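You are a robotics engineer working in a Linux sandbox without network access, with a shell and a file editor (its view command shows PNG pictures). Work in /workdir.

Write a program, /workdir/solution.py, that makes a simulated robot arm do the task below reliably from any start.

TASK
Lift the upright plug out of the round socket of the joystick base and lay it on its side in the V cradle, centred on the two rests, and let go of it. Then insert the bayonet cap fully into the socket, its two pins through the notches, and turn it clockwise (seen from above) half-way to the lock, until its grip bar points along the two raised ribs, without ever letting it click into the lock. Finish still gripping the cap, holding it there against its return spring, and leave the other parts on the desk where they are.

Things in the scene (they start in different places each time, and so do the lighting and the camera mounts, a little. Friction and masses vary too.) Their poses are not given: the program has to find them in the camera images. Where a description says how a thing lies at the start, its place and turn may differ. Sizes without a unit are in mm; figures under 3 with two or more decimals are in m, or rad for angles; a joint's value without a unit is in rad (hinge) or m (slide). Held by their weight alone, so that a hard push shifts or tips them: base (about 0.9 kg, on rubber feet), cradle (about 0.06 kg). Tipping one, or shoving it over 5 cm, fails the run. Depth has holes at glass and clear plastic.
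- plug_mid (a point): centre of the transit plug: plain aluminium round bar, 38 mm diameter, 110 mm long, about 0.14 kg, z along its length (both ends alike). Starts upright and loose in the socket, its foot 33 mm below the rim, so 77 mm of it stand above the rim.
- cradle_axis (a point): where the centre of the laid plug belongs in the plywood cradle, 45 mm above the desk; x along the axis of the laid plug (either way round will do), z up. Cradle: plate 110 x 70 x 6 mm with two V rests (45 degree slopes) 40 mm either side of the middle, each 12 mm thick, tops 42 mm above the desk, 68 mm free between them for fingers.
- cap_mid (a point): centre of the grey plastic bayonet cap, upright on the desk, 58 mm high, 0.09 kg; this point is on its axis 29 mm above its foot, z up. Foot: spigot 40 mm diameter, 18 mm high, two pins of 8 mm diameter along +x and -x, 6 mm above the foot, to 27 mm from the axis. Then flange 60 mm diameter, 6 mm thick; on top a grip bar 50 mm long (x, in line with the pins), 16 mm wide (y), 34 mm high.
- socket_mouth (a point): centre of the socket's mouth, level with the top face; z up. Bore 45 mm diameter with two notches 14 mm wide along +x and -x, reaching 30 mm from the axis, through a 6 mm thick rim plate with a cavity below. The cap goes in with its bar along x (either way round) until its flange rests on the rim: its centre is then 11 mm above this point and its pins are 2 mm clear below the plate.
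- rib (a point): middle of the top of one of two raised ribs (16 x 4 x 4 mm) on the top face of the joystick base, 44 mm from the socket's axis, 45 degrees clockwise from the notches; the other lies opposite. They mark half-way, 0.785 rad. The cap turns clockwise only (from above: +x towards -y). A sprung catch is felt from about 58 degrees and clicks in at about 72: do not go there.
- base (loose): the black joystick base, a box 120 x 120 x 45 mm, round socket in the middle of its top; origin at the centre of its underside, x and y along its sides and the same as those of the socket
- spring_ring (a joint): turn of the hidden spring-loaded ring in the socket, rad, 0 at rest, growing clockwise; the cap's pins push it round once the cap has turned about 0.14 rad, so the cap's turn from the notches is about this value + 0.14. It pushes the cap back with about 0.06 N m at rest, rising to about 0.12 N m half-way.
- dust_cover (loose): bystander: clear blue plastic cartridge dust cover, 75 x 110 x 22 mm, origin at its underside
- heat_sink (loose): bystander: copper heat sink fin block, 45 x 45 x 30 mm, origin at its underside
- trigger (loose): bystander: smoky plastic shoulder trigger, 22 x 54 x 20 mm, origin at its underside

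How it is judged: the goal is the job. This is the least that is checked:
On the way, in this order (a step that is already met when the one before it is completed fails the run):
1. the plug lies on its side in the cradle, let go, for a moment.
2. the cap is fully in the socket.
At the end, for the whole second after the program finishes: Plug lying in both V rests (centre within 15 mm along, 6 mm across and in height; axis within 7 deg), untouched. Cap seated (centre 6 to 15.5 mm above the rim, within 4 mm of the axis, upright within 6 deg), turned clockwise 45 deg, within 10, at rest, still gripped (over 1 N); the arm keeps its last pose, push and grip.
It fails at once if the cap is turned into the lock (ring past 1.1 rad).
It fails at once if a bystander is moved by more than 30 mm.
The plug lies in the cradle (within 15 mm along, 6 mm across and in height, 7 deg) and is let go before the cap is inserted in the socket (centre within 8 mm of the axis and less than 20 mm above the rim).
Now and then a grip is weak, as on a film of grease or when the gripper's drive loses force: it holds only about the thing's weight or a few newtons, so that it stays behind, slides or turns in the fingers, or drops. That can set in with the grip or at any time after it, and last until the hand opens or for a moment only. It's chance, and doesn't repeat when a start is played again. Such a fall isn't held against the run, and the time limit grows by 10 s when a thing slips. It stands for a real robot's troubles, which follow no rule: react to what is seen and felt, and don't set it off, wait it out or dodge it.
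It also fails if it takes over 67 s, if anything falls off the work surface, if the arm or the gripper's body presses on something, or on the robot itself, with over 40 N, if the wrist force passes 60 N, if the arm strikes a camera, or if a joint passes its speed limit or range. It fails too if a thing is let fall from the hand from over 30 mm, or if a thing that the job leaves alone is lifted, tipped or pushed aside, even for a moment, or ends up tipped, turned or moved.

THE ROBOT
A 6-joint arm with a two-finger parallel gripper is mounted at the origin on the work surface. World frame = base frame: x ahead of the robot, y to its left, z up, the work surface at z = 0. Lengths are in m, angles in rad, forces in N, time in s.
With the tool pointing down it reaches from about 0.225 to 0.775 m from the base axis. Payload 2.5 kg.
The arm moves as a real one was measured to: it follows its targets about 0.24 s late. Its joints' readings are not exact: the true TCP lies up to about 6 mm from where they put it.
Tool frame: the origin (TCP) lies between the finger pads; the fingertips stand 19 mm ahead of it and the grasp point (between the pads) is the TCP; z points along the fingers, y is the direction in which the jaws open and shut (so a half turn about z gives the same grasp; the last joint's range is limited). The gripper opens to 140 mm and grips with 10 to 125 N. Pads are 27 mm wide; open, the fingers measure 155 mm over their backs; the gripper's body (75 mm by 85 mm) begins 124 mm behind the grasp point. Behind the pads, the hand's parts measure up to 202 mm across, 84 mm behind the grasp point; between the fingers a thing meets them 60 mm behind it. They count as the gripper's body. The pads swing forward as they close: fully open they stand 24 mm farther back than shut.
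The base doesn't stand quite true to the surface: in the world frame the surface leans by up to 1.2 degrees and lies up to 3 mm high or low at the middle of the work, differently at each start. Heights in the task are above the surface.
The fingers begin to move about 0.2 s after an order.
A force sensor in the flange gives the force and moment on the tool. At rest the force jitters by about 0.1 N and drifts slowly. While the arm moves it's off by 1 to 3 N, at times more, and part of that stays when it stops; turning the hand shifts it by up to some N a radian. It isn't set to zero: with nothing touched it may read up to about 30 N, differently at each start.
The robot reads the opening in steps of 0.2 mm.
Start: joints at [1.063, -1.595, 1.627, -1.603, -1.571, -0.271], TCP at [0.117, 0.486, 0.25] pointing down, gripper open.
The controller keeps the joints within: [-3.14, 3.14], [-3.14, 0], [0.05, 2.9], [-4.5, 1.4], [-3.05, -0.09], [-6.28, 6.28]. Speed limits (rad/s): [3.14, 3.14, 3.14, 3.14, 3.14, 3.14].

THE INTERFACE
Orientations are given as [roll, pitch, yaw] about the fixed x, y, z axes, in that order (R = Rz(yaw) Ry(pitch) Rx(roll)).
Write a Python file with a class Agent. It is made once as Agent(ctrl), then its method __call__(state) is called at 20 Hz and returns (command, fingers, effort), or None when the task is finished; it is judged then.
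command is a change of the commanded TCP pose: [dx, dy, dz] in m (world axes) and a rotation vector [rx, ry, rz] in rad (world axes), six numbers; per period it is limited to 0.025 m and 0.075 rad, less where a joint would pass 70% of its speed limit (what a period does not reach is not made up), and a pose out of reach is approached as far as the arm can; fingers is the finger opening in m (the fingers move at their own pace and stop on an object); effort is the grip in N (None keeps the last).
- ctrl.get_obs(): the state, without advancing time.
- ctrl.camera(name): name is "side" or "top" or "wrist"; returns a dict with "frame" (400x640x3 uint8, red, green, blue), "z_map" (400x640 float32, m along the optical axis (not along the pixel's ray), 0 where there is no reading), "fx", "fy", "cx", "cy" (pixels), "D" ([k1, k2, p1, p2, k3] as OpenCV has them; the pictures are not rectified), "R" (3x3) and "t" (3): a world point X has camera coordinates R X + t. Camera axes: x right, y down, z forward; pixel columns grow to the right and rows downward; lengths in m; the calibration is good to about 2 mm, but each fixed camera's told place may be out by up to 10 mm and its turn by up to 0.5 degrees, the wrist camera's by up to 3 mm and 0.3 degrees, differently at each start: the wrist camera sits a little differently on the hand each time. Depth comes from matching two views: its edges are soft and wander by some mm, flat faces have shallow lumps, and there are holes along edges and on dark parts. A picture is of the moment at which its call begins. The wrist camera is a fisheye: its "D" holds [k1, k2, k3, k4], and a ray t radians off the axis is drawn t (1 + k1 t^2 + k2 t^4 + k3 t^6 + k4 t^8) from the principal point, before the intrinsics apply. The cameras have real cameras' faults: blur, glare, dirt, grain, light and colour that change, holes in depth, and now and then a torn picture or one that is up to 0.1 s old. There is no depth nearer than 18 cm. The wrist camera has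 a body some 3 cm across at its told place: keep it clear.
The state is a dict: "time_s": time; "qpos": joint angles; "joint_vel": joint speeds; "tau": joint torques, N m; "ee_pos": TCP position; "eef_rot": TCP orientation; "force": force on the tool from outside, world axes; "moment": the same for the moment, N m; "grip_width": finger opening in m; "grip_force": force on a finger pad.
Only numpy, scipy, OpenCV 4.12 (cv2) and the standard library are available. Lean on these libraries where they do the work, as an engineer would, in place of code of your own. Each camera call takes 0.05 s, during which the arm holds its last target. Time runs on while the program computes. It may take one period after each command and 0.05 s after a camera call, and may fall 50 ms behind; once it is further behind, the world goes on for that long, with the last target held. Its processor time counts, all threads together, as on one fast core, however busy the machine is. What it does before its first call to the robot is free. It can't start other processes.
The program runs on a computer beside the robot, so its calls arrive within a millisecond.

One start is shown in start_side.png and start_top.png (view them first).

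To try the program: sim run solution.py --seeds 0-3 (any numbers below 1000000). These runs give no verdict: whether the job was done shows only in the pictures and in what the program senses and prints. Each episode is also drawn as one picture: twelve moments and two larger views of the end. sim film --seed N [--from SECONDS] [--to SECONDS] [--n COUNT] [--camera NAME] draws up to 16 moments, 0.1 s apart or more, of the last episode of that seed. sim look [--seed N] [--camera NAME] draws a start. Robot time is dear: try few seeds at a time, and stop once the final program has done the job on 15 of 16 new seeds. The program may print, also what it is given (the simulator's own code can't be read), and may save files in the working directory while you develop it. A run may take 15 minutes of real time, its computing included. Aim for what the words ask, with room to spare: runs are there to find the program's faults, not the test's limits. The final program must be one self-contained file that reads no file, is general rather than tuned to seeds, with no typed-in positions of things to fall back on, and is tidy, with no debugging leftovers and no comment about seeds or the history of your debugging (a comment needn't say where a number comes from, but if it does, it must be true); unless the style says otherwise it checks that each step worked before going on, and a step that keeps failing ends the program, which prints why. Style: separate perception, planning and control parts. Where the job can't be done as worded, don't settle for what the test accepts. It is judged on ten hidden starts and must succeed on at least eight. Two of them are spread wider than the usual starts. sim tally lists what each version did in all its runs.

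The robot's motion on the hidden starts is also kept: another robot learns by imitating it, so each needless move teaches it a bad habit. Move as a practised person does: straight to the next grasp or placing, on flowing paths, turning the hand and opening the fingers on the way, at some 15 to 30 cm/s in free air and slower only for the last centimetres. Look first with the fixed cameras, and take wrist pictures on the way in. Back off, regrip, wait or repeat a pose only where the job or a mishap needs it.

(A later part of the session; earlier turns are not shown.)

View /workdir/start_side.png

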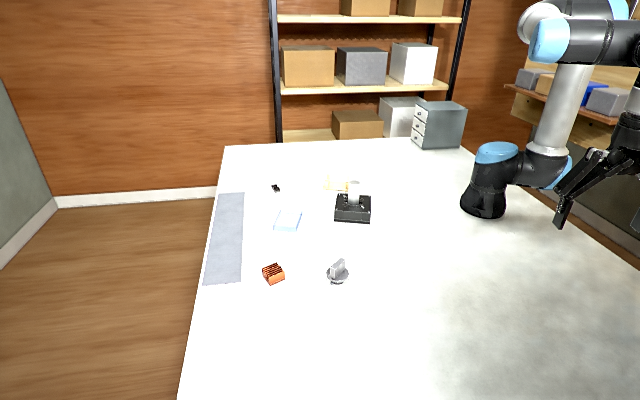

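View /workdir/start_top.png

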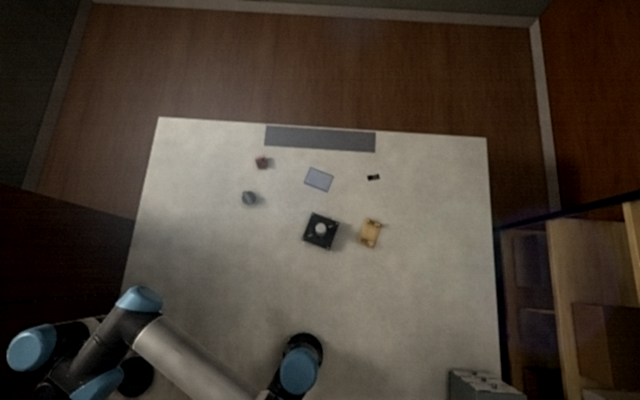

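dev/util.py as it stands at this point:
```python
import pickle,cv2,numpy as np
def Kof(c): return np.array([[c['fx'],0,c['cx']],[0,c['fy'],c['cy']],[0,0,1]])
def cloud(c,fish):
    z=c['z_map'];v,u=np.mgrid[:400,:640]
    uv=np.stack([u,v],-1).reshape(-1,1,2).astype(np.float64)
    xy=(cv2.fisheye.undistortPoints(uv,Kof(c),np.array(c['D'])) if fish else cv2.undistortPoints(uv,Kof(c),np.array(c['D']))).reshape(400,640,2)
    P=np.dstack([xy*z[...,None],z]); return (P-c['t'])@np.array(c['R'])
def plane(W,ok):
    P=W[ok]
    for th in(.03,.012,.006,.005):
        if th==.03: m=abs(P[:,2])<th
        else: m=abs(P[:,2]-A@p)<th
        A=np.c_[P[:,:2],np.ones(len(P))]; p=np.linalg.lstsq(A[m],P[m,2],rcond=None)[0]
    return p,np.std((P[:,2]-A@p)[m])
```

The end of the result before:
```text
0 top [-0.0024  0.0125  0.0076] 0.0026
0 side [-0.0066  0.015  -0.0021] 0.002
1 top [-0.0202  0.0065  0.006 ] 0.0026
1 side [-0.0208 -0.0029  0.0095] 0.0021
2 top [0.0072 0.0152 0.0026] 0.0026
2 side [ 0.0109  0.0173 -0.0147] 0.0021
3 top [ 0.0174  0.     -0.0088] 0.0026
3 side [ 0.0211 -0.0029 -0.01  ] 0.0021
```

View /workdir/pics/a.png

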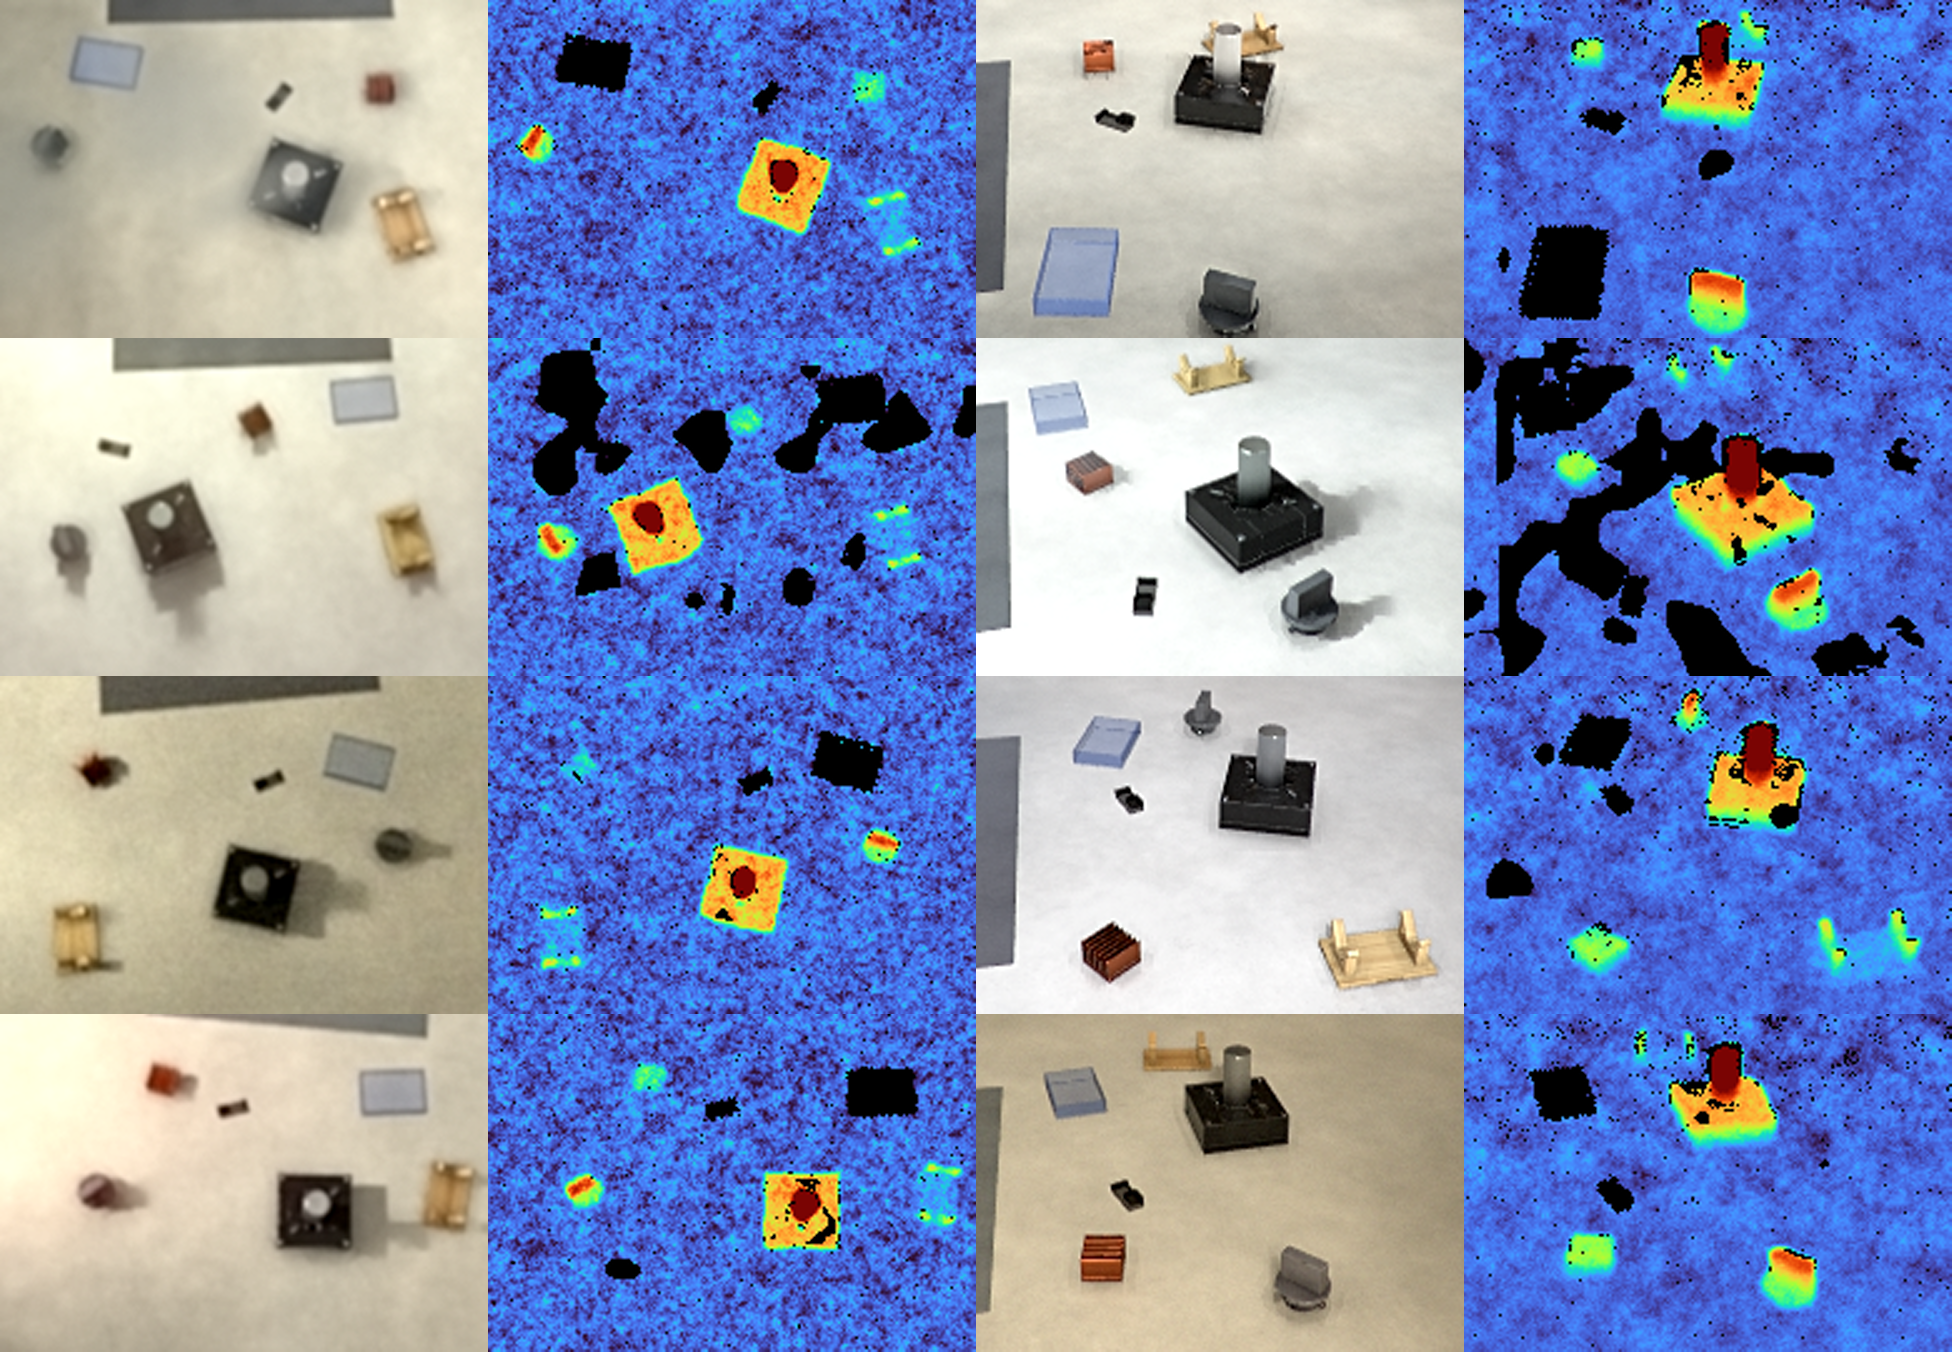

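```bash
cd /workdir; cat > dev/coarse.py <<'E'
import sys; sys.path.insert(0,'/workdir/dev')
from util import *
G=.004; X0,Y0=.2,-.55; NX,NY=165,275
def hf_base(x,y): return np.where((abs(x)<.06)&(abs(y)<.06),.045,0)
def hf_cap(x,y): return np.where((abs(x)<.025)&(abs(y)<.008),.058,np.where(x*x+y*y<.03**2,.024,0))
def hf_cr(x,y): return np.where((abs(abs(x)-.04)<.006)&(abs(y)<.03),np.minimum(.042,.018+abs(y)),np.where((abs(x)<.055)&(abs(y)<.035),.006,0))
def tmpl(f,a,r):
    g=(np.arange(-r*4,r*4+4)-1.5)*G/4; x,y=np.meshgrid(g,g,indexing='ij')
    T=f(np.cos(a)*x+np.sin(a)*y,-np.sin(a)*x+np.cos(a)*y).astype(np.float32)
    return cv2.GaussianBlur(cv2.resize(T,(2*r+1,)*2,interpolation=cv2.INTER_AREA),(0,0),.8)
def detect(c):
    W=cloud(c,False);ok=(c['z_map']>0)&(W[...,0]>.2)&(W[...,0]<.85)&(abs(W[...,1])<.54)
    p,s=plane(W,ok); P=W[ok]; h=P[:,2]-P[:,0]*p[0]-P[:,1]*p[1]-p[2]
    m=(h>-.02)&(h<.07); P=P[m];h=h[m]
    k=np.round((P[:,0]-X0)/G).astype(int)*NY+np.round((P[:,1]-Y0)/G).astype(int)
    n=cv2.GaussianBlur(np.bincount(k,minlength=NX*NY).reshape(NX,NY).astype(np.float32),(0,0),.6)
    H=cv2.GaussianBlur(np.bincount(k,h,NX*NY).reshape(NX,NY).astype(np.float32),(0,0),.6)/np.maximum(n,1e-3); w=(n>.1).astype(np.float32)
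    out={'plane':p}
    for name,f,r,span in(('base',hf_base,23,90),('cap',hf_cap,9,180),('cradle',hf_cr,18,180)):
        best=(-1,)
        for a in np.radians(np.arange(0,span,6)):
            T=tmpl(f,a,r); S=(2*cv2.filter2D(H*w,-1,T)-cv2.filter2D(w,-1,T*T))/np.sum(T*T)
            i,j=np.unravel_index(S.argmax(),S.shape)
            if S[i,j]>best[0]: best=(S[i,j],i,j,a,T)
        s,i,j,a,T=best; out[name]=np.array([X0+i*G,Y0+j*G,a,s])
        w[i-r:i+r+1,j-r:j+r+1]*=cv2.dilate(T,np.ones((5,5)))<.002
    return out
if __name__=='__main__':
    np.set_printoptions(precision=3,suppress=True)
    for i in range(4):
        d=pickle.load(open(f'data/s{i}.pkl','rb'))
        for n in('top','side'): print(i,n,detect(d[n]))
E
python3 dev/coarse.py
cat > dev/kin.py <<'E'
import numpy as np
from scipy.spatial.transform import Rotation as Ro
D=[.1625,0,0,.1333,.0997,.0996];A=[0,-.425,-.3922,0,0,0];AL=[np.pi/2,0,0,np.pi/2,-np.pi/2,0]
def fk(q):
    T=np.diag([-1.,-1,1,1])
    for t,d,a,al in zip(q,D,A,AL):
        c,s,ca,sa=np.cos(t),np.sin(t),np.cos(al),np.sin(al)
        T=T@np.array([[c,-s*ca,s*sa,a*c],[s,c*ca,-c*sa,a*s],[0,sa,ca,d],[0,0,0,1]])
    return T
if __name__=='__main__':
    T=fk([ 1.062696, -1.5945  ,  1.6272  , -1.6035  , -1.5708  , -0.271308]); print(T.round(4))
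    print(T[:3,:3].T@Ro.from_euler('xyz',[3.14158813,0,1.334004]).as_matrix(), T[:3,:3].T@(np.array([0.11729416, 0.48605605, 0.25019886])-T[:3,3]))
E
python3 dev/kin.py
```

```text
0 top {'plane': array([-0.002,  0.012,  0.007]), 'base': array([ 0.552, -0.07 ,  1.152,  0.948]), 'cap': array([0.628, 0.334, 2.723, 1.034]), 'cradle': array([ 0.484, -0.246,  0.314,  0.838])}
0 side {'plane': array([-0.007,  0.015, -0.002]), 'base': array([ 0.54 , -0.074,  1.152,  0.782]), 'cap': array([0.616, 0.326, 2.618, 1.231]), 'cradle': array([ 0.476, -0.258,  0.105,  0.793])}
1 top {'plane': array([-0.02 ,  0.007,  0.006]), 'base': array([0.544, 0.162, 0.314, 0.951]), 'cap': array([0.524, 0.33 , 0.628, 1.164]), 'cradle': array([ 0.512, -0.238,  0.209,  0.834])}
1 side {'plane': array([-0.021, -0.003,  0.01 ]), 'base': array([0.544, 0.138, 0.314, 0.826]), 'cap': array([0.528, 0.302, 0.733, 1.043]), 'cradle': array([ 0.512, -0.262,  0.105,  0.758])}
2 top {'plane': array([0.007, 0.015, 0.003]), 'base': array([0.512, 0.006, 1.257, 0.906]), 'cap': array([ 0.564, -0.23 ,  1.257,  1.027]), 'cradle': array([0.46 , 0.306, 0.   , 0.814])}
2 side {'plane': array([ 0.011,  0.018, -0.015]), 'base': array([0.516, 0.002, 1.257, 0.823]), 'cap': array([ 0.564, -0.234,  1.361,  0.609]), 'cradle': array([0.456, 0.298, 3.037, 0.951])}
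3 top {'plane': array([ 0.018, -0.   , -0.009]), 'base': array([ 0.512, -0.082,  0.105,  0.891]), 'cap': array([0.516, 0.282, 2.094, 1.108]), 'cradle': array([ 0.564, -0.306,  3.037,  0.785])}
3 side {'plane': array([ 0.021, -0.003, -0.01 ]), 'base': array([ 0.508, -0.078,  0.   ,  0.796]), 'cap': array([0.512, 0.278, 2.094, 1.05 ]), 'cradle': array([ 0.556, -0.314,  3.037,  0.574])}
[[ 0.9721 -0.2346  0.      0.1179]
 [-0.2346 -0.9721  0.      0.4856]
 [ 0.     -0.     -1.      0.475 ]
 [ 0.      0.      0.      1.    ]]
[[-1.25230705e-11  1.00000000e+00  3.57248576e-10]
 [-1.00000000e+00 -1.25241134e-11  2.55445470e-06]
 [ 2.55445470e-06 -3.57248544e-10  1.00000000e+00]] [-0.00064756 -0.00028404  0.22475946]
```

```bash
cd /workdir; cat > dev/explore.py <<'E'
import sys; sys.path.insert(0,'/workdir/dev')
from coarse import *
from scipy.spatial.transform import Rotation as Ro
import time
def pose(yaw,tilt):
    return Ro.from_euler('z',yaw)*Ro.from_euler('y',-tilt)*Ro.from_euler('x',np.pi)
class Agent:
    def __init__(s,c): s.c=c; s.g=s.run(); s.log=[]; s.pics=[]; s.w=.14
    def __call__(s,st):
        s.st=st
        r=next(s.g,None)
        if r is not None: s.log.append(dict(st,cp=s.p.copy(),cr=s.R.as_rotvec(),w=s.w))
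        return r
    def snap(s,tag):
        st=s.c.get_obs(); s.pics.append((tag,st,s.c.camera('wrist')))
    def go(s,p,R,T,tag,snaps=()):
        p0,R0=s.p.copy(),s.R; rv=(R*R0.inv()).as_rotvec(); n=int(T*20)
        for i in range(1,n+1):
            u=i/n;u=u**3*(10-15*u+6*u*u); pn=p0+(p-p0)*u; Rn=Ro.from_rotvec(rv*u)*R0
            d=np.r_[pn-s.p,(Rn*s.R.inv()).as_rotvec()]; s.p,s.R=pn,Rn
            if i in [int(n*k) for k in snaps]: s.snap(tag+'_mv')
            yield d,s.w,40
        for i in range(10): yield np.zeros(6),s.w,40
        s.snap(tag); s.snap(tag)
    def run(s):
        s.p=s.st['ee_pos'].copy(); s.R=Ro.from_euler('xyz',s.st['eef_rot'])
        top=s.c.camera('top'); side=s.c.camera('side'); o=detect(top); print(o)
        b=np.r_[o['base'][:2],0]; c=np.r_[o['cap'][:2],0]; k=np.r_[o['cradle'][:2],0]; Z=np.array([0,0,1.])
        s.w=.08
        R=pose(-1.2,.8); d=R.apply(Z)
        yield from s.go(b+Z*.08-d*.16,R,3,'plug_far',(.7,.9))
        yield from s.go(b+Z*.08-d*.07,R,1,'plug_near',(.6,))
        yield from s.go(b+Z*.2,pose(0,0),1.5,'base_hi')
        R=pose(o['cradle'][2] if o['cradle'][2]<1.57 else o['cradle'][2]-np.pi,-.7)
        yield from s.go(k+Z*.15,R,2,'cradle_far')
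        yield from s.go(k+Z*.08,R,1,'cradle_near')
        yield from s.go(k+Z*.2,pose(0,0),1.5,'cradle_hi')
        a=(o['cap'][2]+np.pi/2)%np.pi-np.pi/2; s.w=.06
        yield from s.go(c+Z*.18,pose(a,0),3,'cap_far',(.8,))
        yield from s.go(c+Z*.095,pose(a,0),1,'cap_near',(.6,))
        s.w=0.016
        yield from s.go(c+Z*.18,pose(a,0),1,'closed')
        pickle.dump(dict(o=o,top=top,side=side,log=s.log,pics=s.pics),open('/workdir/data/e_%.3f.pkl'%b[1],'wb'))
E
sim run dev/explore.py --seeds 1-2; ls data pics
```

```text
seed 1: ran (22.44 s, 0.39 s of it while the program computed)
  peaks (forces smoothed over 0.04 s; joint_speed as a share of its limit): {'wrist_N': 0.91, 'joint_speed': 0.58}
  printed:
    {'plane': array([-0.01895389,  0.00639272,  0.00538205]), 'base': array([0.544     , 0.162     , 0.31415927, 0.93562305]), 'cap': array([0.524     , 0.33      , 0.62831853, 0.98668283]), 'cradle': array([ 0.512     , -0.234     ,  0.20943951,  0.9092567 ])}
seed 2: ran (22.57 s, 0.53 s of it while the program computed)
  peaks (forces smoothed over 0.04 s; joint_speed as a share of its limit): {'wrist_N': 0.92, 'joint_speed': 0.57}
  printed:
    {'plane': array([0.00664568, 0.01560733, 0.00289757]), 'base': array([0.512     , 0.006     , 1.25663706, 0.90101099]), 'cap': array([ 0.564     , -0.23      ,  1.25663706,  1.10539579]), 'cradle': array([0.46      , 0.306     , 0.        , 0.73212087])}
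seed 1 drawn, picture: /workdir/pics/film_6_1.png
seed 2 drawn, picture: /workdir/pics/film_6_2.png
2 run
data:
e_0.006.pkl
e_0.162.pkl
s0.pkl
s1.pkl
s2.pkl
s3.pkl

pics:
a.png
b.png
film_6_1.png
film_6_2.png
```

```bash
cd /workdir; cat > dev/v2.py <<'E'
import sys; sys.path.insert(0,'dev')
from util import *
for fn,out in(('e_0.162','a'),('e_0.006','b')):
    d=pickle.load(open(f'data/{fn}.pkl','rb')); ims=[];seen=set()
    for tag,st,c in d['pics']:
        if tag in seen or tag.endswith('mv') : continue
        seen.add(tag)
        W=cloud(c,True); h=W[...,2]
        im=cv2.applyColorMap(np.clip((h+.01)/.14*255,0,255).astype(np.uint8),cv2.COLORMAP_TURBO); im[c['z_map']==0]=0
        f=c['frame'][:,:,::-1].copy()
        a=np.hstack([cv2.resize(x[110:310,220:420],None,fx=1.65,fy=1.85,interpolation=cv2.INTER_CUBIC) for x in(f,im)])
        cv2.putText(a,tag,(5,15),0,.5,(0,0,255)); ims.append(a)
    cv2.imwrite(f'pics/{out}.png',np.vstack([np.hstack(ims[i:i+3]) for i in(0,3,6)]))
E
python3 dev/v2.py
```

View /workdir/pics/a.png

View /workdir/pics/b.png

View /workdir/pics/film_6_1.png

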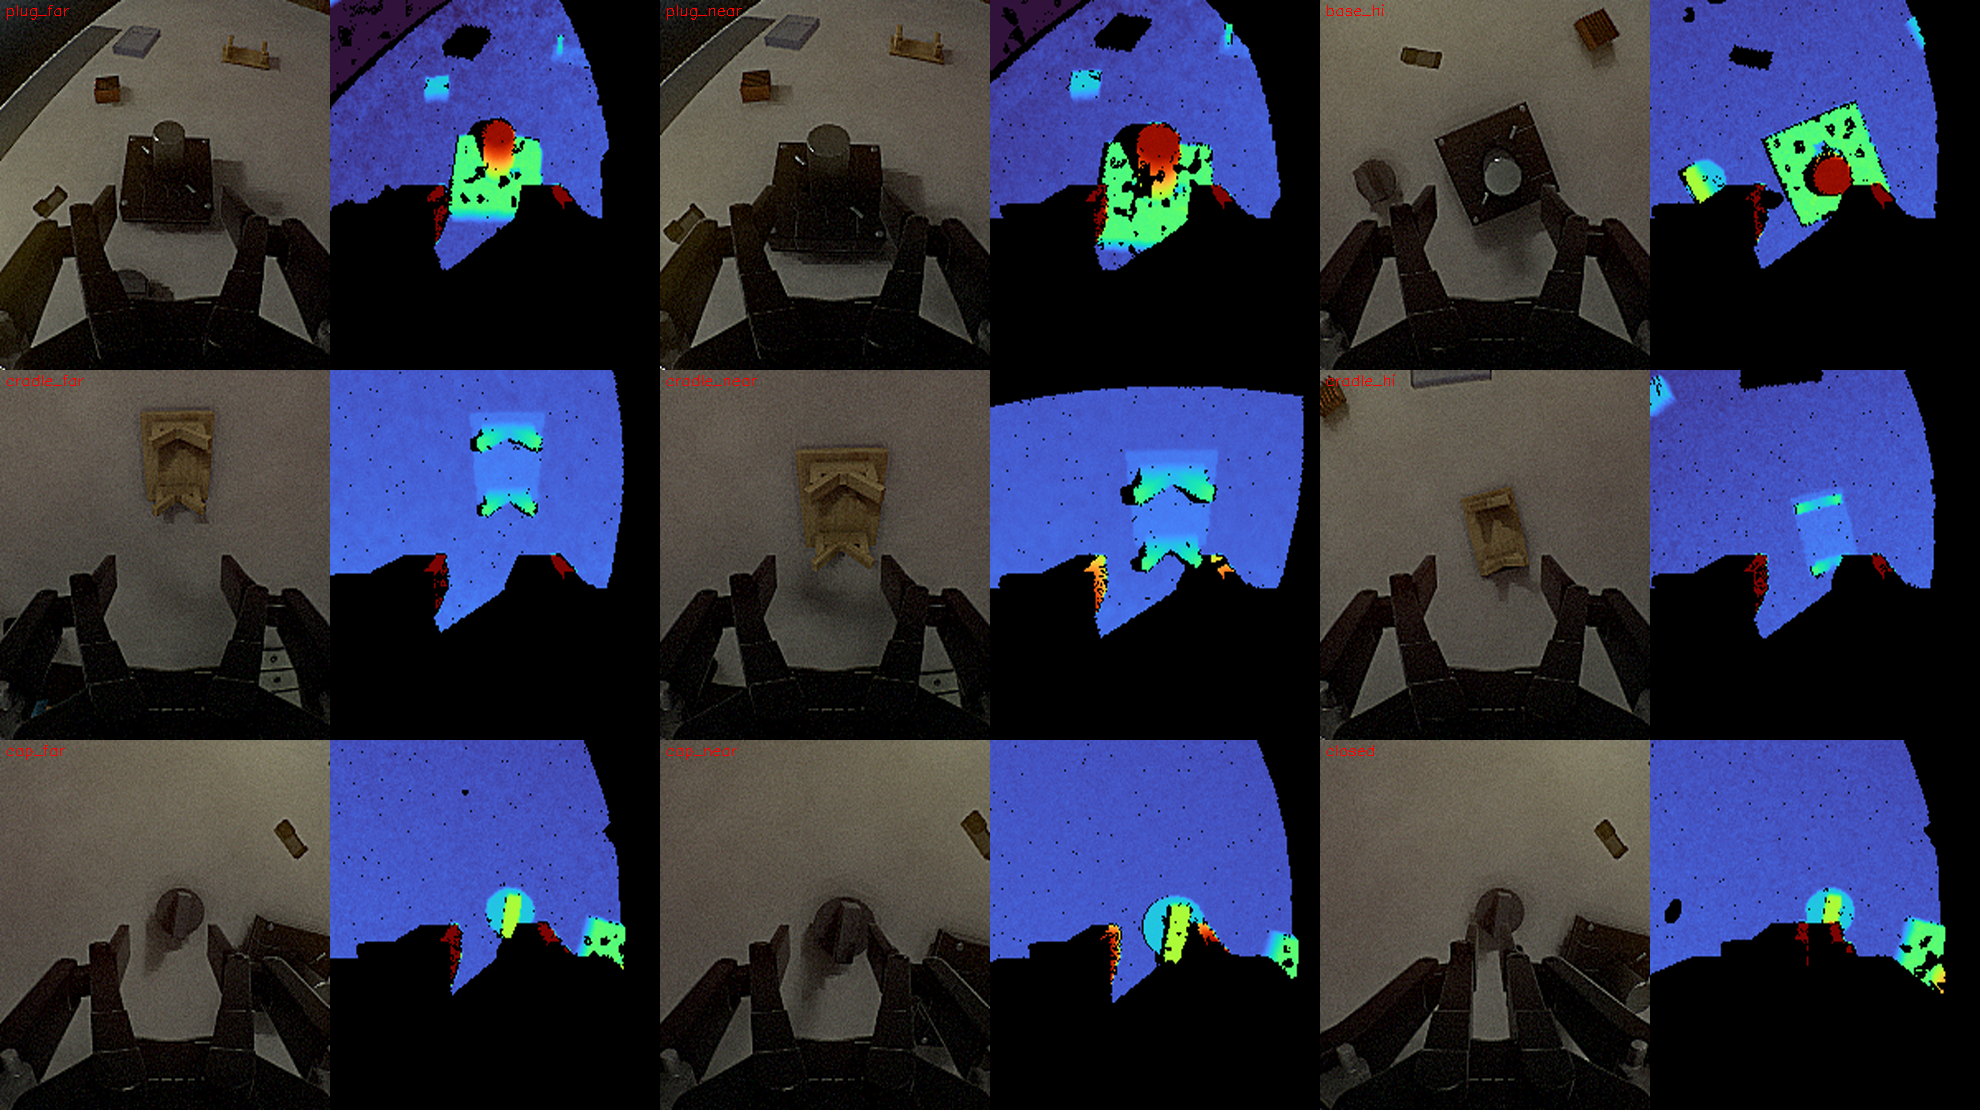

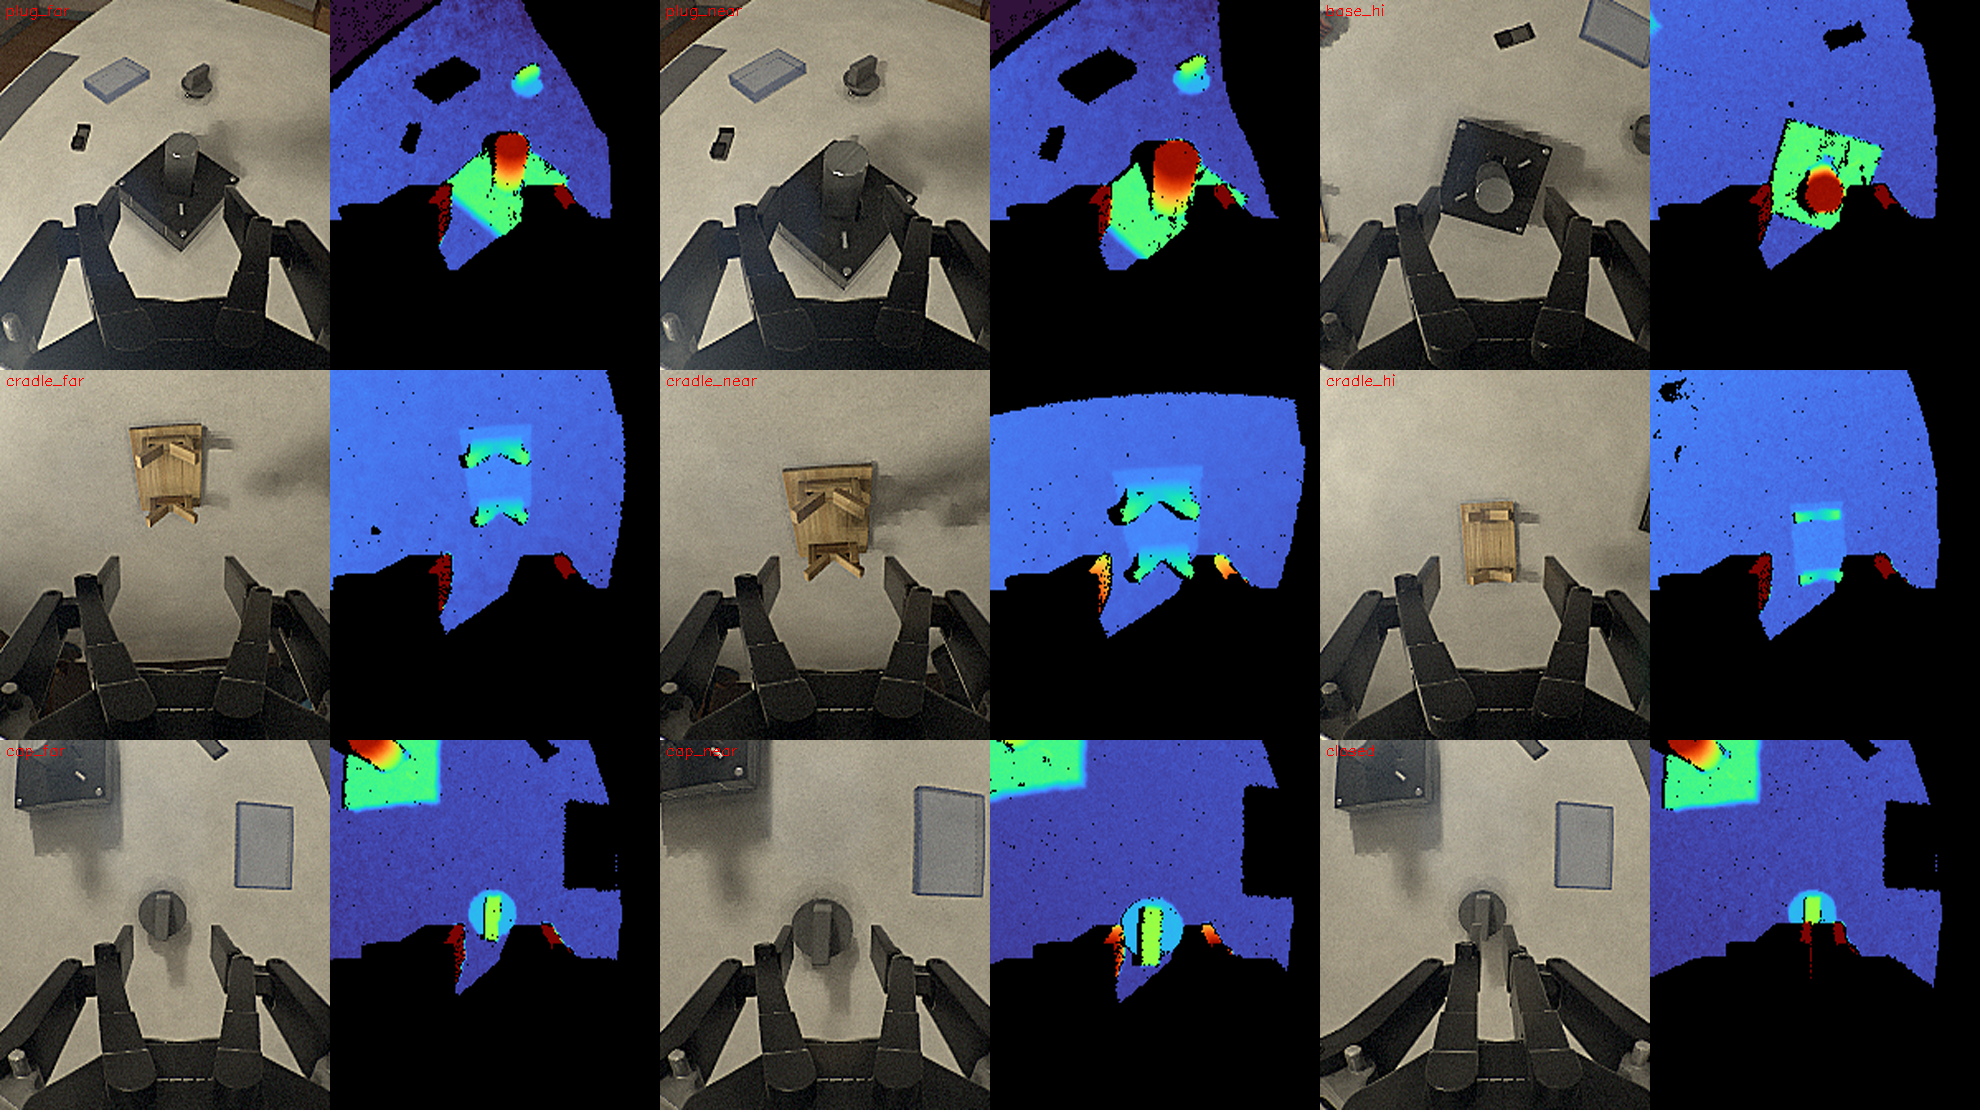

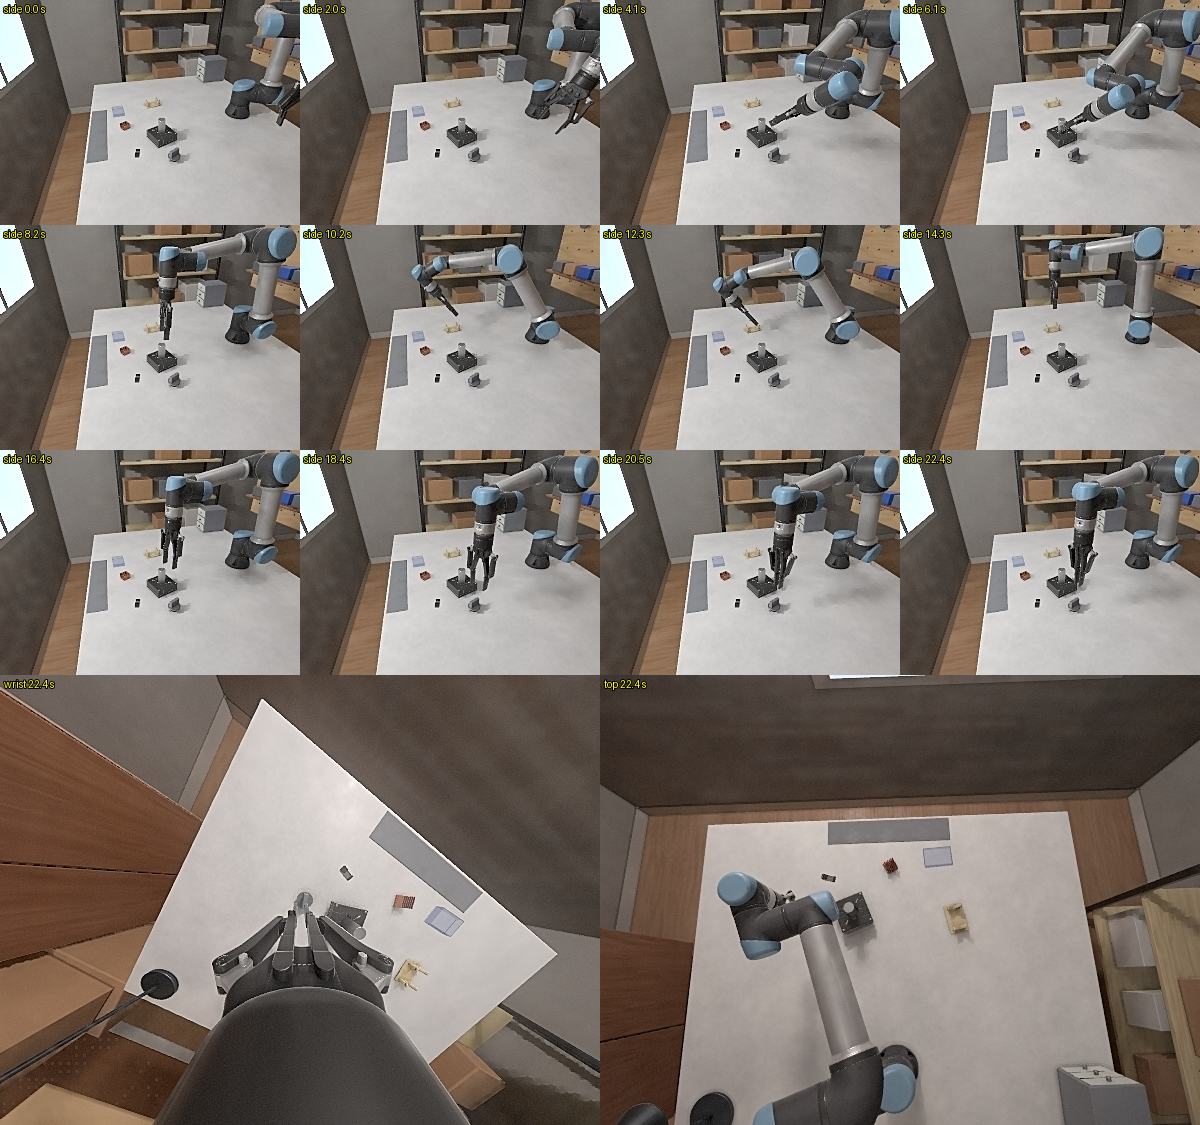

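```bash
cd /workdir; cat > dev/a1.py <<'E'
import sys; sys.path.insert(0,'dev')
from util import *
from scipy.spatial.transform import Rotation as Ro
np.set_printoptions(precision=4,suppress=True,linewidth=200)
d=pickle.load(open('data/e_0.006.pkl','rb'))
for l in d['log'][0:110:2]:
    print('%.2f'%l['time_s'],l['cp'],l['ee_pos'],l['force'].round(2),l['moment'].round(3),round(l['grip_width'],4))
for l in d['log'][-32:]:print('%.2f'%l['time_s'],l['w'],round(l['grip_width'],4),l['grip_force'],l['cp']-l['ee_pos'],l['force'].round(2),l['moment'].round(3))
for tag,st,c in d['pics']:
    R=Ro.from_euler('xyz',st['eef_rot']).as_matrix(); pos=-c['R'].T@c['t']
    print(tag,st['time_s'],R.T@(pos-st['ee_pos']),Ro.from_matrix(R.T@c['R'].T).as_rotvec(), st['force'].round(1),st['moment'].round(2))
E
python3 dev/a1.py
```

```text
0.00 [0.1173 0.486  0.2502] [0.1173 0.4861 0.2502] [-0.23 -1.48 -7.03] [ 0.049  0.101 -0.022] 0.14
0.68 [0.1177 0.4856 0.2501] [0.1173 0.4861 0.2502] [-0.27 -1.3  -7.21] [ 0.047  0.103 -0.025] 0.14
0.78 [0.1191 0.4842 0.2499] [0.1174 0.486  0.2502] [-0.19 -1.69 -6.82] [ 0.055  0.099 -0.018] 0.14
0.88 [0.122  0.4811 0.2494] [0.1176 0.4857 0.2501] [-0.02 -1.71 -7.39] [ 0.068  0.093 -0.032] 0.1176
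0.97 [0.1267 0.4761 0.2486] [0.1186 0.4847 0.25  ] [-0.46 -1.03 -6.13] [ 0.075  0.104 -0.015] 0.0927
1.07 [0.1335 0.4689 0.2475] [0.1206 0.4826 0.2496] [-0.76 -2.26 -5.98] [ 0.078  0.12  -0.026] 0.08
1.18 [0.1425 0.4594 0.246 ] [0.1241 0.4789 0.249 ] [-1.26 -1.75 -7.01] [ 0.086  0.147 -0.023] 0.08
1.27 [0.1538 0.4474 0.2441] [0.1295 0.4734 0.2482] [-1.04 -2.13 -6.51] [ 0.102  0.182 -0.02 ] 0.08
1.38 [0.1673 0.4332 0.2419] [0.1368 0.4657 0.2469] [-0.06 -2.57 -7.66] [ 0.111  0.224 -0.03 ] 0.08
1.48 [0.1829 0.4167 0.2393] [0.1463 0.4558 0.2453] [-1.02 -1.88 -8.77] [ 0.124  0.267 -0.036] 0.08
1.57 [0.2003 0.3983 0.2364] [0.158  0.4436 0.2434] [-1.51 -0.83 -6.12] [ 0.118  0.311 -0.024] 0.08
1.68 [0.2194 0.3782 0.2332] [0.1719 0.4293 0.241 ] [-1.3  -1.83 -6.88] [ 0.146  0.376 -0.027] 0.08
1.77 [0.2397 0.3567 0.2298] [0.1877 0.4128 0.2383] [-1.85 -2.65 -6.16] [ 0.171  0.446 -0.028] 0.08
1.88 [0.261  0.3343 0.2263] [0.2053 0.3945 0.2353] [-1.95 -3.62 -5.49] [ 0.235  0.523 -0.037] 0.08
1.98 [0.2828 0.3112 0.2227] [0.2245 0.3747 0.232 ] [-3.06 -2.33 -8.33] [ 0.301  0.596 -0.025] 0.08
2.08 [0.3049 0.2879 0.219 ] [0.2449 0.3535 0.2285] [-2.47 -2.66 -7.78] [ 0.361  0.647 -0.035] 0.08
2.17 [0.3267 0.2648 0.2154] [0.2661 0.3314 0.2249] [-2.89 -1.66 -6.44] [ 0.437  0.694 -0.033] 0.08
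2.27 [0.348  0.2423 0.2118] [0.2878 0.3088 0.2213] [-2.83 -2.85 -6.92] [ 0.521  0.72  -0.037] 0.08
2.38 [0.3683 0.2208 0.2084] [0.3096 0.286  0.2177] [-5.18 -2.55 -6.57] [ 0.613  0.726 -0.039] 0.08
2.48 [0.3874 0.2007 0.2053] [0.331  0.2634 0.2143] [-5.31 -3.23 -7.79] [ 0.723  0.723 -0.03 ] 0.08
2.58 [0.4048 0.1823 0.2024] [0.3517 0.2414 0.211 ] [-4.45 -1.96 -5.12] [ 0.8    0.706 -0.018] 0.08
2.73 [0.4204 0.1659 0.1998] [0.3802 0.2107 0.2063] [-2.36 -1.07 -8.92] [0.899 0.573 0.026] 0.08
2.83 [0.4339 0.1516 0.1976] [0.3949 0.1946 0.204 ] [-6.95 -1.57 -8.47] [ 1.003  0.635 -0.023] 0.08
2.92 [0.4452 0.1397 0.1957] [0.4088 0.1795 0.2018] [-6.13 -0.14 -7.98] [ 1.054  0.594 -0.014] 0.08
3.02 [0.4542 0.1301 0.1942] [0.4223 0.1651 0.1996] [-4.83 -2.21 -8.42] [1.115 0.539 0.026] 0.08
3.12 [0.461  0.1229 0.193 ] [0.4345 0.152  0.1976] [-5.57 -1.33 -8.23] [1.148 0.482 0.028] 0.08
3.23 [0.4657 0.1179 0.1923] [0.4449 0.1407 0.1959] [-5.   -1.18 -7.6 ] [1.165 0.452 0.019] 0.08
3.38 [0.4686 0.1149 0.1918] [0.4568 0.1278 0.1938] [-4.95 -1.47 -6.9 ] [1.196 0.376 0.058] 0.08
3.48 [0.47   0.1134 0.1915] [0.4618 0.1223 0.1929] [-5.78 -0.78 -7.23] [1.226 0.398 0.03 ] 0.08
3.58 [0.4704 0.113  0.1915] [0.4654 0.1185 0.1923] [-4.99 -0.03 -7.07] [1.231 0.373 0.021] 0.08
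3.67 [0.4704 0.113  0.1915] [0.4678 0.1159 0.1919] [-5.63 -1.21 -7.81] [1.239 0.354 0.037] 0.08
3.77 [0.4704 0.113  0.1915] [0.4691 0.1144 0.1917] [-6.01 -0.06 -7.04] [1.244 0.371 0.026] 0.08
3.88 [0.4704 0.113  0.1915] [0.4698 0.1136 0.1916] [-5.64 -0.08 -7.08] [1.255 0.371 0.029] 0.08
3.98 [0.4704 0.113  0.1915] [0.4701 0.1133 0.1915] [-5.55 -0.14 -7.15] [1.256 0.366 0.011] 0.08
4.08 [0.4704 0.113  0.1915] [0.4703 0.1131 0.1915] [-4.83 -0.61 -7.31] [1.248 0.379 0.019] 0.08
4.17 [0.4704 0.1129 0.1914] [0.4704 0.113  0.1915] [-5.24 -0.72 -7.06] [1.255 0.379 0.021] 0.08
4.38 [0.471  0.1114 0.1898] [0.4704 0.113  0.1915] [-5.   -0.32 -6.85] [1.255 0.379 0.025] 0.08
4.47 [0.4728 0.1067 0.185 ] [0.4705 0.1128 0.1913] [-4.95  0.17 -6.63] [1.25  0.394 0.013] 0.08
4.58 [0.4759 0.0988 0.1767] [0.471  0.1118 0.1902] [-5.18  1.08 -6.01] [1.247 0.395 0.003] 0.08
4.67 [0.4799 0.0885 0.166 ] [0.4722 0.1088 0.1871] [-5.41 -0.46 -6.39] [1.253 0.377 0.017] 0.08
4.78 [0.4843 0.0773 0.1543] [0.4745 0.1033 0.1813] [-3.7  -0.25 -7.74] [1.25  0.372 0.025] 0.08
4.92 [0.4883 0.067  0.1435] [0.4795 0.091  0.1682] [-6.12 -1.11 -8.02] [1.258 0.367 0.02 ] 0.08
5.03 [0.4914 0.059  0.1353] [0.4826 0.083  0.1598] [-5.21 -0.47 -8.27] [1.248 0.363 0.014] 0.08
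5.12 [0.4932 0.0544 0.1304] [0.4859 0.0747 0.1511] [-5.23 -1.25 -8.03] [1.246 0.366 0.021] 0.08
5.22 [0.4938 0.0529 0.1288] [0.4889 0.0667 0.1428] [-5.32 -0.67 -8.3 ] [1.255 0.374 0.025] 0.08
5.33 [0.4938 0.0528 0.1288] [0.4911 0.0605 0.1365] [-5.05 -0.92 -7.54] [1.246 0.382 0.021] 0.08
5.42 [0.4938 0.0528 0.1288] [0.4924 0.0566 0.1325] [-5.49  0.32 -7.65] [1.254 0.373 0.005] 0.08
5.53 [0.4938 0.0528 0.1288] [0.4932 0.0545 0.1305] [-6.4  -0.2  -8.07] [1.25  0.365 0.012] 0.08
5.62 [0.4938 0.0528 0.1288] [0.4935 0.0536 0.1295] [-5.46 -0.48 -7.37] [1.25  0.378 0.023] 0.08
5.72 [0.4938 0.0528 0.1288] [0.4937 0.0532 0.1291] [-5.13 -0.51 -6.92] [1.245 0.382 0.027] 0.08
5.83 [0.4938 0.0528 0.1288] [0.4937 0.053  0.1289] [-5.35 -0.74 -6.55] [1.254 0.39  0.029] 0.08
6.03 [0.494  0.0524 0.1294] [0.4938 0.0528 0.1288] [-5.43 -0.31 -6.7 ] [1.251 0.38  0.017] 0.08
6.12 [0.4945 0.0511 0.1313] [0.4938 0.0528 0.1288] [-5.33 -0.25 -6.87] [1.267 0.379 0.022] 0.08
6.22 [0.4954 0.0487 0.1349] [0.4939 0.0525 0.1292] [-4.91  0.01 -7.34] [1.297 0.389 0.03 ] 0.08
6.33 [0.4968 0.0452 0.1404] [0.4941 0.0517 0.1302] [-5.02 -0.31 -8.34] [1.306 0.39  0.037] 0.08
19.43 0.06 0.06 0.0 [ 0.     -0.     -0.0005] [ 0.13 -2.38 -7.21] [-0.012  0.13  -0.026]
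19.48 0.06 0.06 0.0 [-0.     -0.     -0.0003] [ 0.35 -2.   -7.13] [-0.019  0.142 -0.024]
19.52 0.016 0.06 0.0 [-0.     -0.     -0.0001] [ 0.24 -1.94 -6.96] [-0.014  0.133 -0.03 ]
19.68 0.016 0.06 0.0 [-0.     -0.      0.0007] [-0.52 -2.06 -7.14] [-0.012  0.138 -0.034]
19.73 0.016 0.06 0.0 [-0.      0.      0.0022] [-0.3  -2.3  -7.02] [-0.021  0.13  -0.029]
19.77 0.016 0.06 0.0 [ 0.     -0.      0.0049] [-0.13 -1.94 -6.87] [-0.012  0.134 -0.028]
19.82 0.016 0.06 0.0 [ 0.     -0.      0.0086] [-0.24 -1.92 -7.16] [-0.014  0.144 -0.022]
19.88 0.016 0.0501 0.0 [ 0.     -0.      0.0132] [-0.53 -1.76 -7.5 ] [-0.018  0.133 -0.025]
19.93 0.016 0.0377 0.0 [ 0.0001 -0.      0.0183] [-0.45 -1.72 -8.1 ] [-0.013  0.141 -0.023]
19.98 0.016 0.0251 0.0 [ 0.0001 -0.0001  0.0236] [-0.22 -2.18 -8.19] [-0.014  0.144 -0.023]
20.02 0.016 0.0165 0.0 [ 0.0001 -0.      0.0287] [-0.45 -2.22 -7.72] [-0.009  0.144 -0.028]
20.07 0.016 0.016 0.0 [ 0.0001 -0.      0.0332] [-0.7  -2.6  -8.07] [-0.003  0.142 -0.039]
20.12 0.016 0.016 0.0 [ 0.     -0.      0.0367] [-0.13 -2.27 -8.48] [-0.007  0.145 -0.033]
20.18 0.016 0.016 0.0 [-0.      0.      0.0391] [ 0.24 -2.23 -8.81] [-0.007  0.148 -0.033]
20.23 0.016 0.016 0.0 [-0.0001  0.0001  0.0401] [ 0.12 -1.52 -9.12] [-0.001  0.146 -0.033]
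20.27 0.016 0.016 0.0 [-0.0002  0.0001  0.0397] [-0.2  -1.91 -7.83] [-0.012  0.136 -0.029]
20.32 0.016 0.016 0.0 [-0.0002  0.0002  0.0378] [ 0.42 -3.   -7.49] [-0.006  0.145 -0.042]
20.38 0.016 0.016 0.0 [-0.0003  0.0002  0.0347] [ 0.54 -1.77 -8.25] [-0.023  0.144 -0.022]
20.43 0.016 0.016 0.0 [-0.0004  0.0002  0.0305] [-0.39 -2.32 -6.98] [-0.006  0.139 -0.033]
20.48 0.016 0.016 0.0 [-0.0004  0.0003  0.0255] [ 0.52 -1.65 -7.25] [-0.013  0.149 -0.022]
20.52 0.016 0.016 0.0 [-0.0004  0.0003  0.0203] [-0.79 -2.43 -8.11] [ 0.001  0.141 -0.038]
20.57 0.016 0.016 0.0 [-0.0004  0.0002  0.0153] [-0.86 -2.41 -8.07] [ 0.002  0.137 -0.043]
20.62 0.016 0.016 0.0 [-0.0003  0.0002  0.0111] [-0.87 -2.13 -7.63] [ 0.002  0.137 -0.04 ]
20.68 0.016 0.016 0.0 [-0.0003  0.0002  0.0078] [-0.36 -1.46 -7.14] [-0.008  0.148 -0.027]
20.73 0.016 0.016 0.0 [-0.0002  0.0002  0.0054] [-0.17 -2.09 -7.41] [ 0.001  0.138 -0.035]
20.77 0.016 0.016 0.0 [-0.0002  0.0001  0.0037] [-0.25 -1.84 -7.32] [-0.009  0.143 -0.029]
20.82 0.016 0.016 0.0 [-0.0001  0.0001  0.0025] [-1.16 -2.24 -6.89] [-0.002  0.141 -0.04 ]
20.88 0.016 0.016 0.0 [-0.0001  0.0001  0.0017] [-0.26 -2.3  -7.62] [-0.006  0.14  -0.03 ]
20.93 0.016 0.016 0.0 [-0.0001  0.      0.0011] [-0.55 -1.46 -7.17] [-0.011  0.134 -0.026]
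20.98 0.016 0.016 0.0 [-0.      0.      0.0008] [-0.14 -1.73 -7.61] [-0.01   0.147 -0.027]
21.02 0.016 0.016 0.0 [-0.      0.      0.0005] [ 0.   -1.02 -7.58] [-0.014  0.142 -0.025]
21.07 0.016 0.016 0.0 [-0.      0.      0.0003] [ 0.1 -1.  -7.8] [-0.018  0.149 -0.015]
plug_far_mv 2.625 [ 0.0666 -0.0036 -0.2052] [-0.1594 -0.1599  1.5651] [-4.3 -3.1 -7. ] [ 0.86  0.71 -0.  ]
plug_far_mv 3.275 [ 0.0666 -0.0036 -0.2052] [-0.1594 -0.1599  1.5651] [-5.2 -0.9 -8.8] [1.19 0.42 0.03]
plug_far 4.175 [ 0.0666 -0.0036 -0.2052] [-0.1594 -0.1599  1.5651] [-5.2 -0.7 -7.1] [1.26 0.38 0.02]
plug_far 4.225 [ 0.0666 -0.0036 -0.2052] [-0.1594 -0.1599  1.5651] [-5.  -0.4 -7. ] [1.25 0.38 0.02]
plug_near_mv 4.825 [ 0.0666 -0.0036 -0.2052] [-0.1594 -0.1599  1.5651] [-5.7  1.1 -7.9] [1.25 0.36 0.01]
plug_near 5.825 [ 0.0666 -0.0036 -0.2052] [-0.1594 -0.1599  1.5651] [-5.3 -0.7 -6.5] [1.25 0.39 0.03]
plug_near 5.875 [ 0.0666 -0.0036 -0.2052] [-0.1594 -0.1599  1.5651] [-5.6 -0.4 -6.7] [1.25 0.39 0.02]
base_hi 7.925 [ 0.0666 -0.0036 -0.2052] [-0.1594 -0.1599  1.5651] [-3.3 -3.1 -8.1] [ 0.15  0.02 -0.04]
base_hi 7.975 [ 0.0666 -0.0036 -0.2052] [-0.1594 -0.1599  1.5651] [-3.3 -3.4 -7.6] [ 0.14  0.02 -0.05]
cradle_far 10.525 [ 0.0666 -0.0036 -0.2052] [-0.1594 -0.1599  1.5651] [-2.5 -3.9 -7.7] [ 0.14 -1.19 -0.06]
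cradle_far 10.575 [ 0.0666 -0.0036 -0.2052] [-0.1594 -0.1599  1.5651] [-2.1 -4.1 -7.4] [ 0.13 -1.19 -0.07]
cradle_near 12.125 [ 0.0666 -0.0036 -0.2052] [-0.1594 -0.1599  1.5651] [-1.8 -3.5 -6.6] [ 0.11 -1.19 -0.06]
cradle_near 12.175 [ 0.0666 -0.0036 -0.2052] [-0.1594 -0.1599  1.5651] [-1.7 -3.  -6.6] [ 0.12 -1.18 -0.06]
cradle_hi 14.225 [ 0.0666 -0.0036 -0.2052] [-0.1594 -0.1599  1.5651] [-2.8 -3.1 -7.7] [ 0.15  0.02 -0.03]
cradle_hi 14.275 [ 0.0666 -0.0036 -0.2052] [-0.1594 -0.1599  1.5651] [-2.9 -3.1 -8.2] [ 0.15  0.02 -0.03]
cap_far_mv 16.675 [ 0.0666 -0.0036 -0.2052] [-0.1594 -0.1599  1.5651] [-1.5 -2.6 -7.6] [-0.03  0.12 -0.03]
cap_far 17.875 [ 0.0666 -0.0036 -0.2052] [-0.1594 -0.1599  1.5651] [-0.4 -2.  -7.2] [-0.02  0.13 -0.03]
cap_far 17.925 [ 0.0666 -0.0036 -0.2052] [-0.1594 -0.1599  1.5651] [-0.7 -1.9 -7.1] [-0.01  0.14 -0.02]
cap_near_mv 18.525 [ 0.0666 -0.0036 -0.2052] [-0.1594 -0.1599  1.5651] [ 0.2 -1.5 -8. ] [-0.01  0.15 -0.04]
cap_near 19.525 [ 0.0666 -0.0036 -0.2052] [-0.1594 -0.1599  1.5651] [ 0.2 -1.9 -7. ] [-0.01  0.13 -0.03]
cap_near 19.575 [ 0.0666 -0.0036 -0.2052] [-0.1594 -0.1599  1.5651] [-0.3 -1.6 -7.3] [-0.01  0.13 -0.02]
closed 21.125 [ 0.0666 -0.0036 -0.2052] [-0.1594 -0.1599  1.5651] [-0.3 -1.4 -7.6] [-0.01  0.14 -0.02]
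closed 21.175 [ 0.0666 -0.0036 -0.2052] [-0.1594 -0.1599  1.5651] [-0.4 -1.2 -7.5] [-0.02  0.15 -0.02]
```

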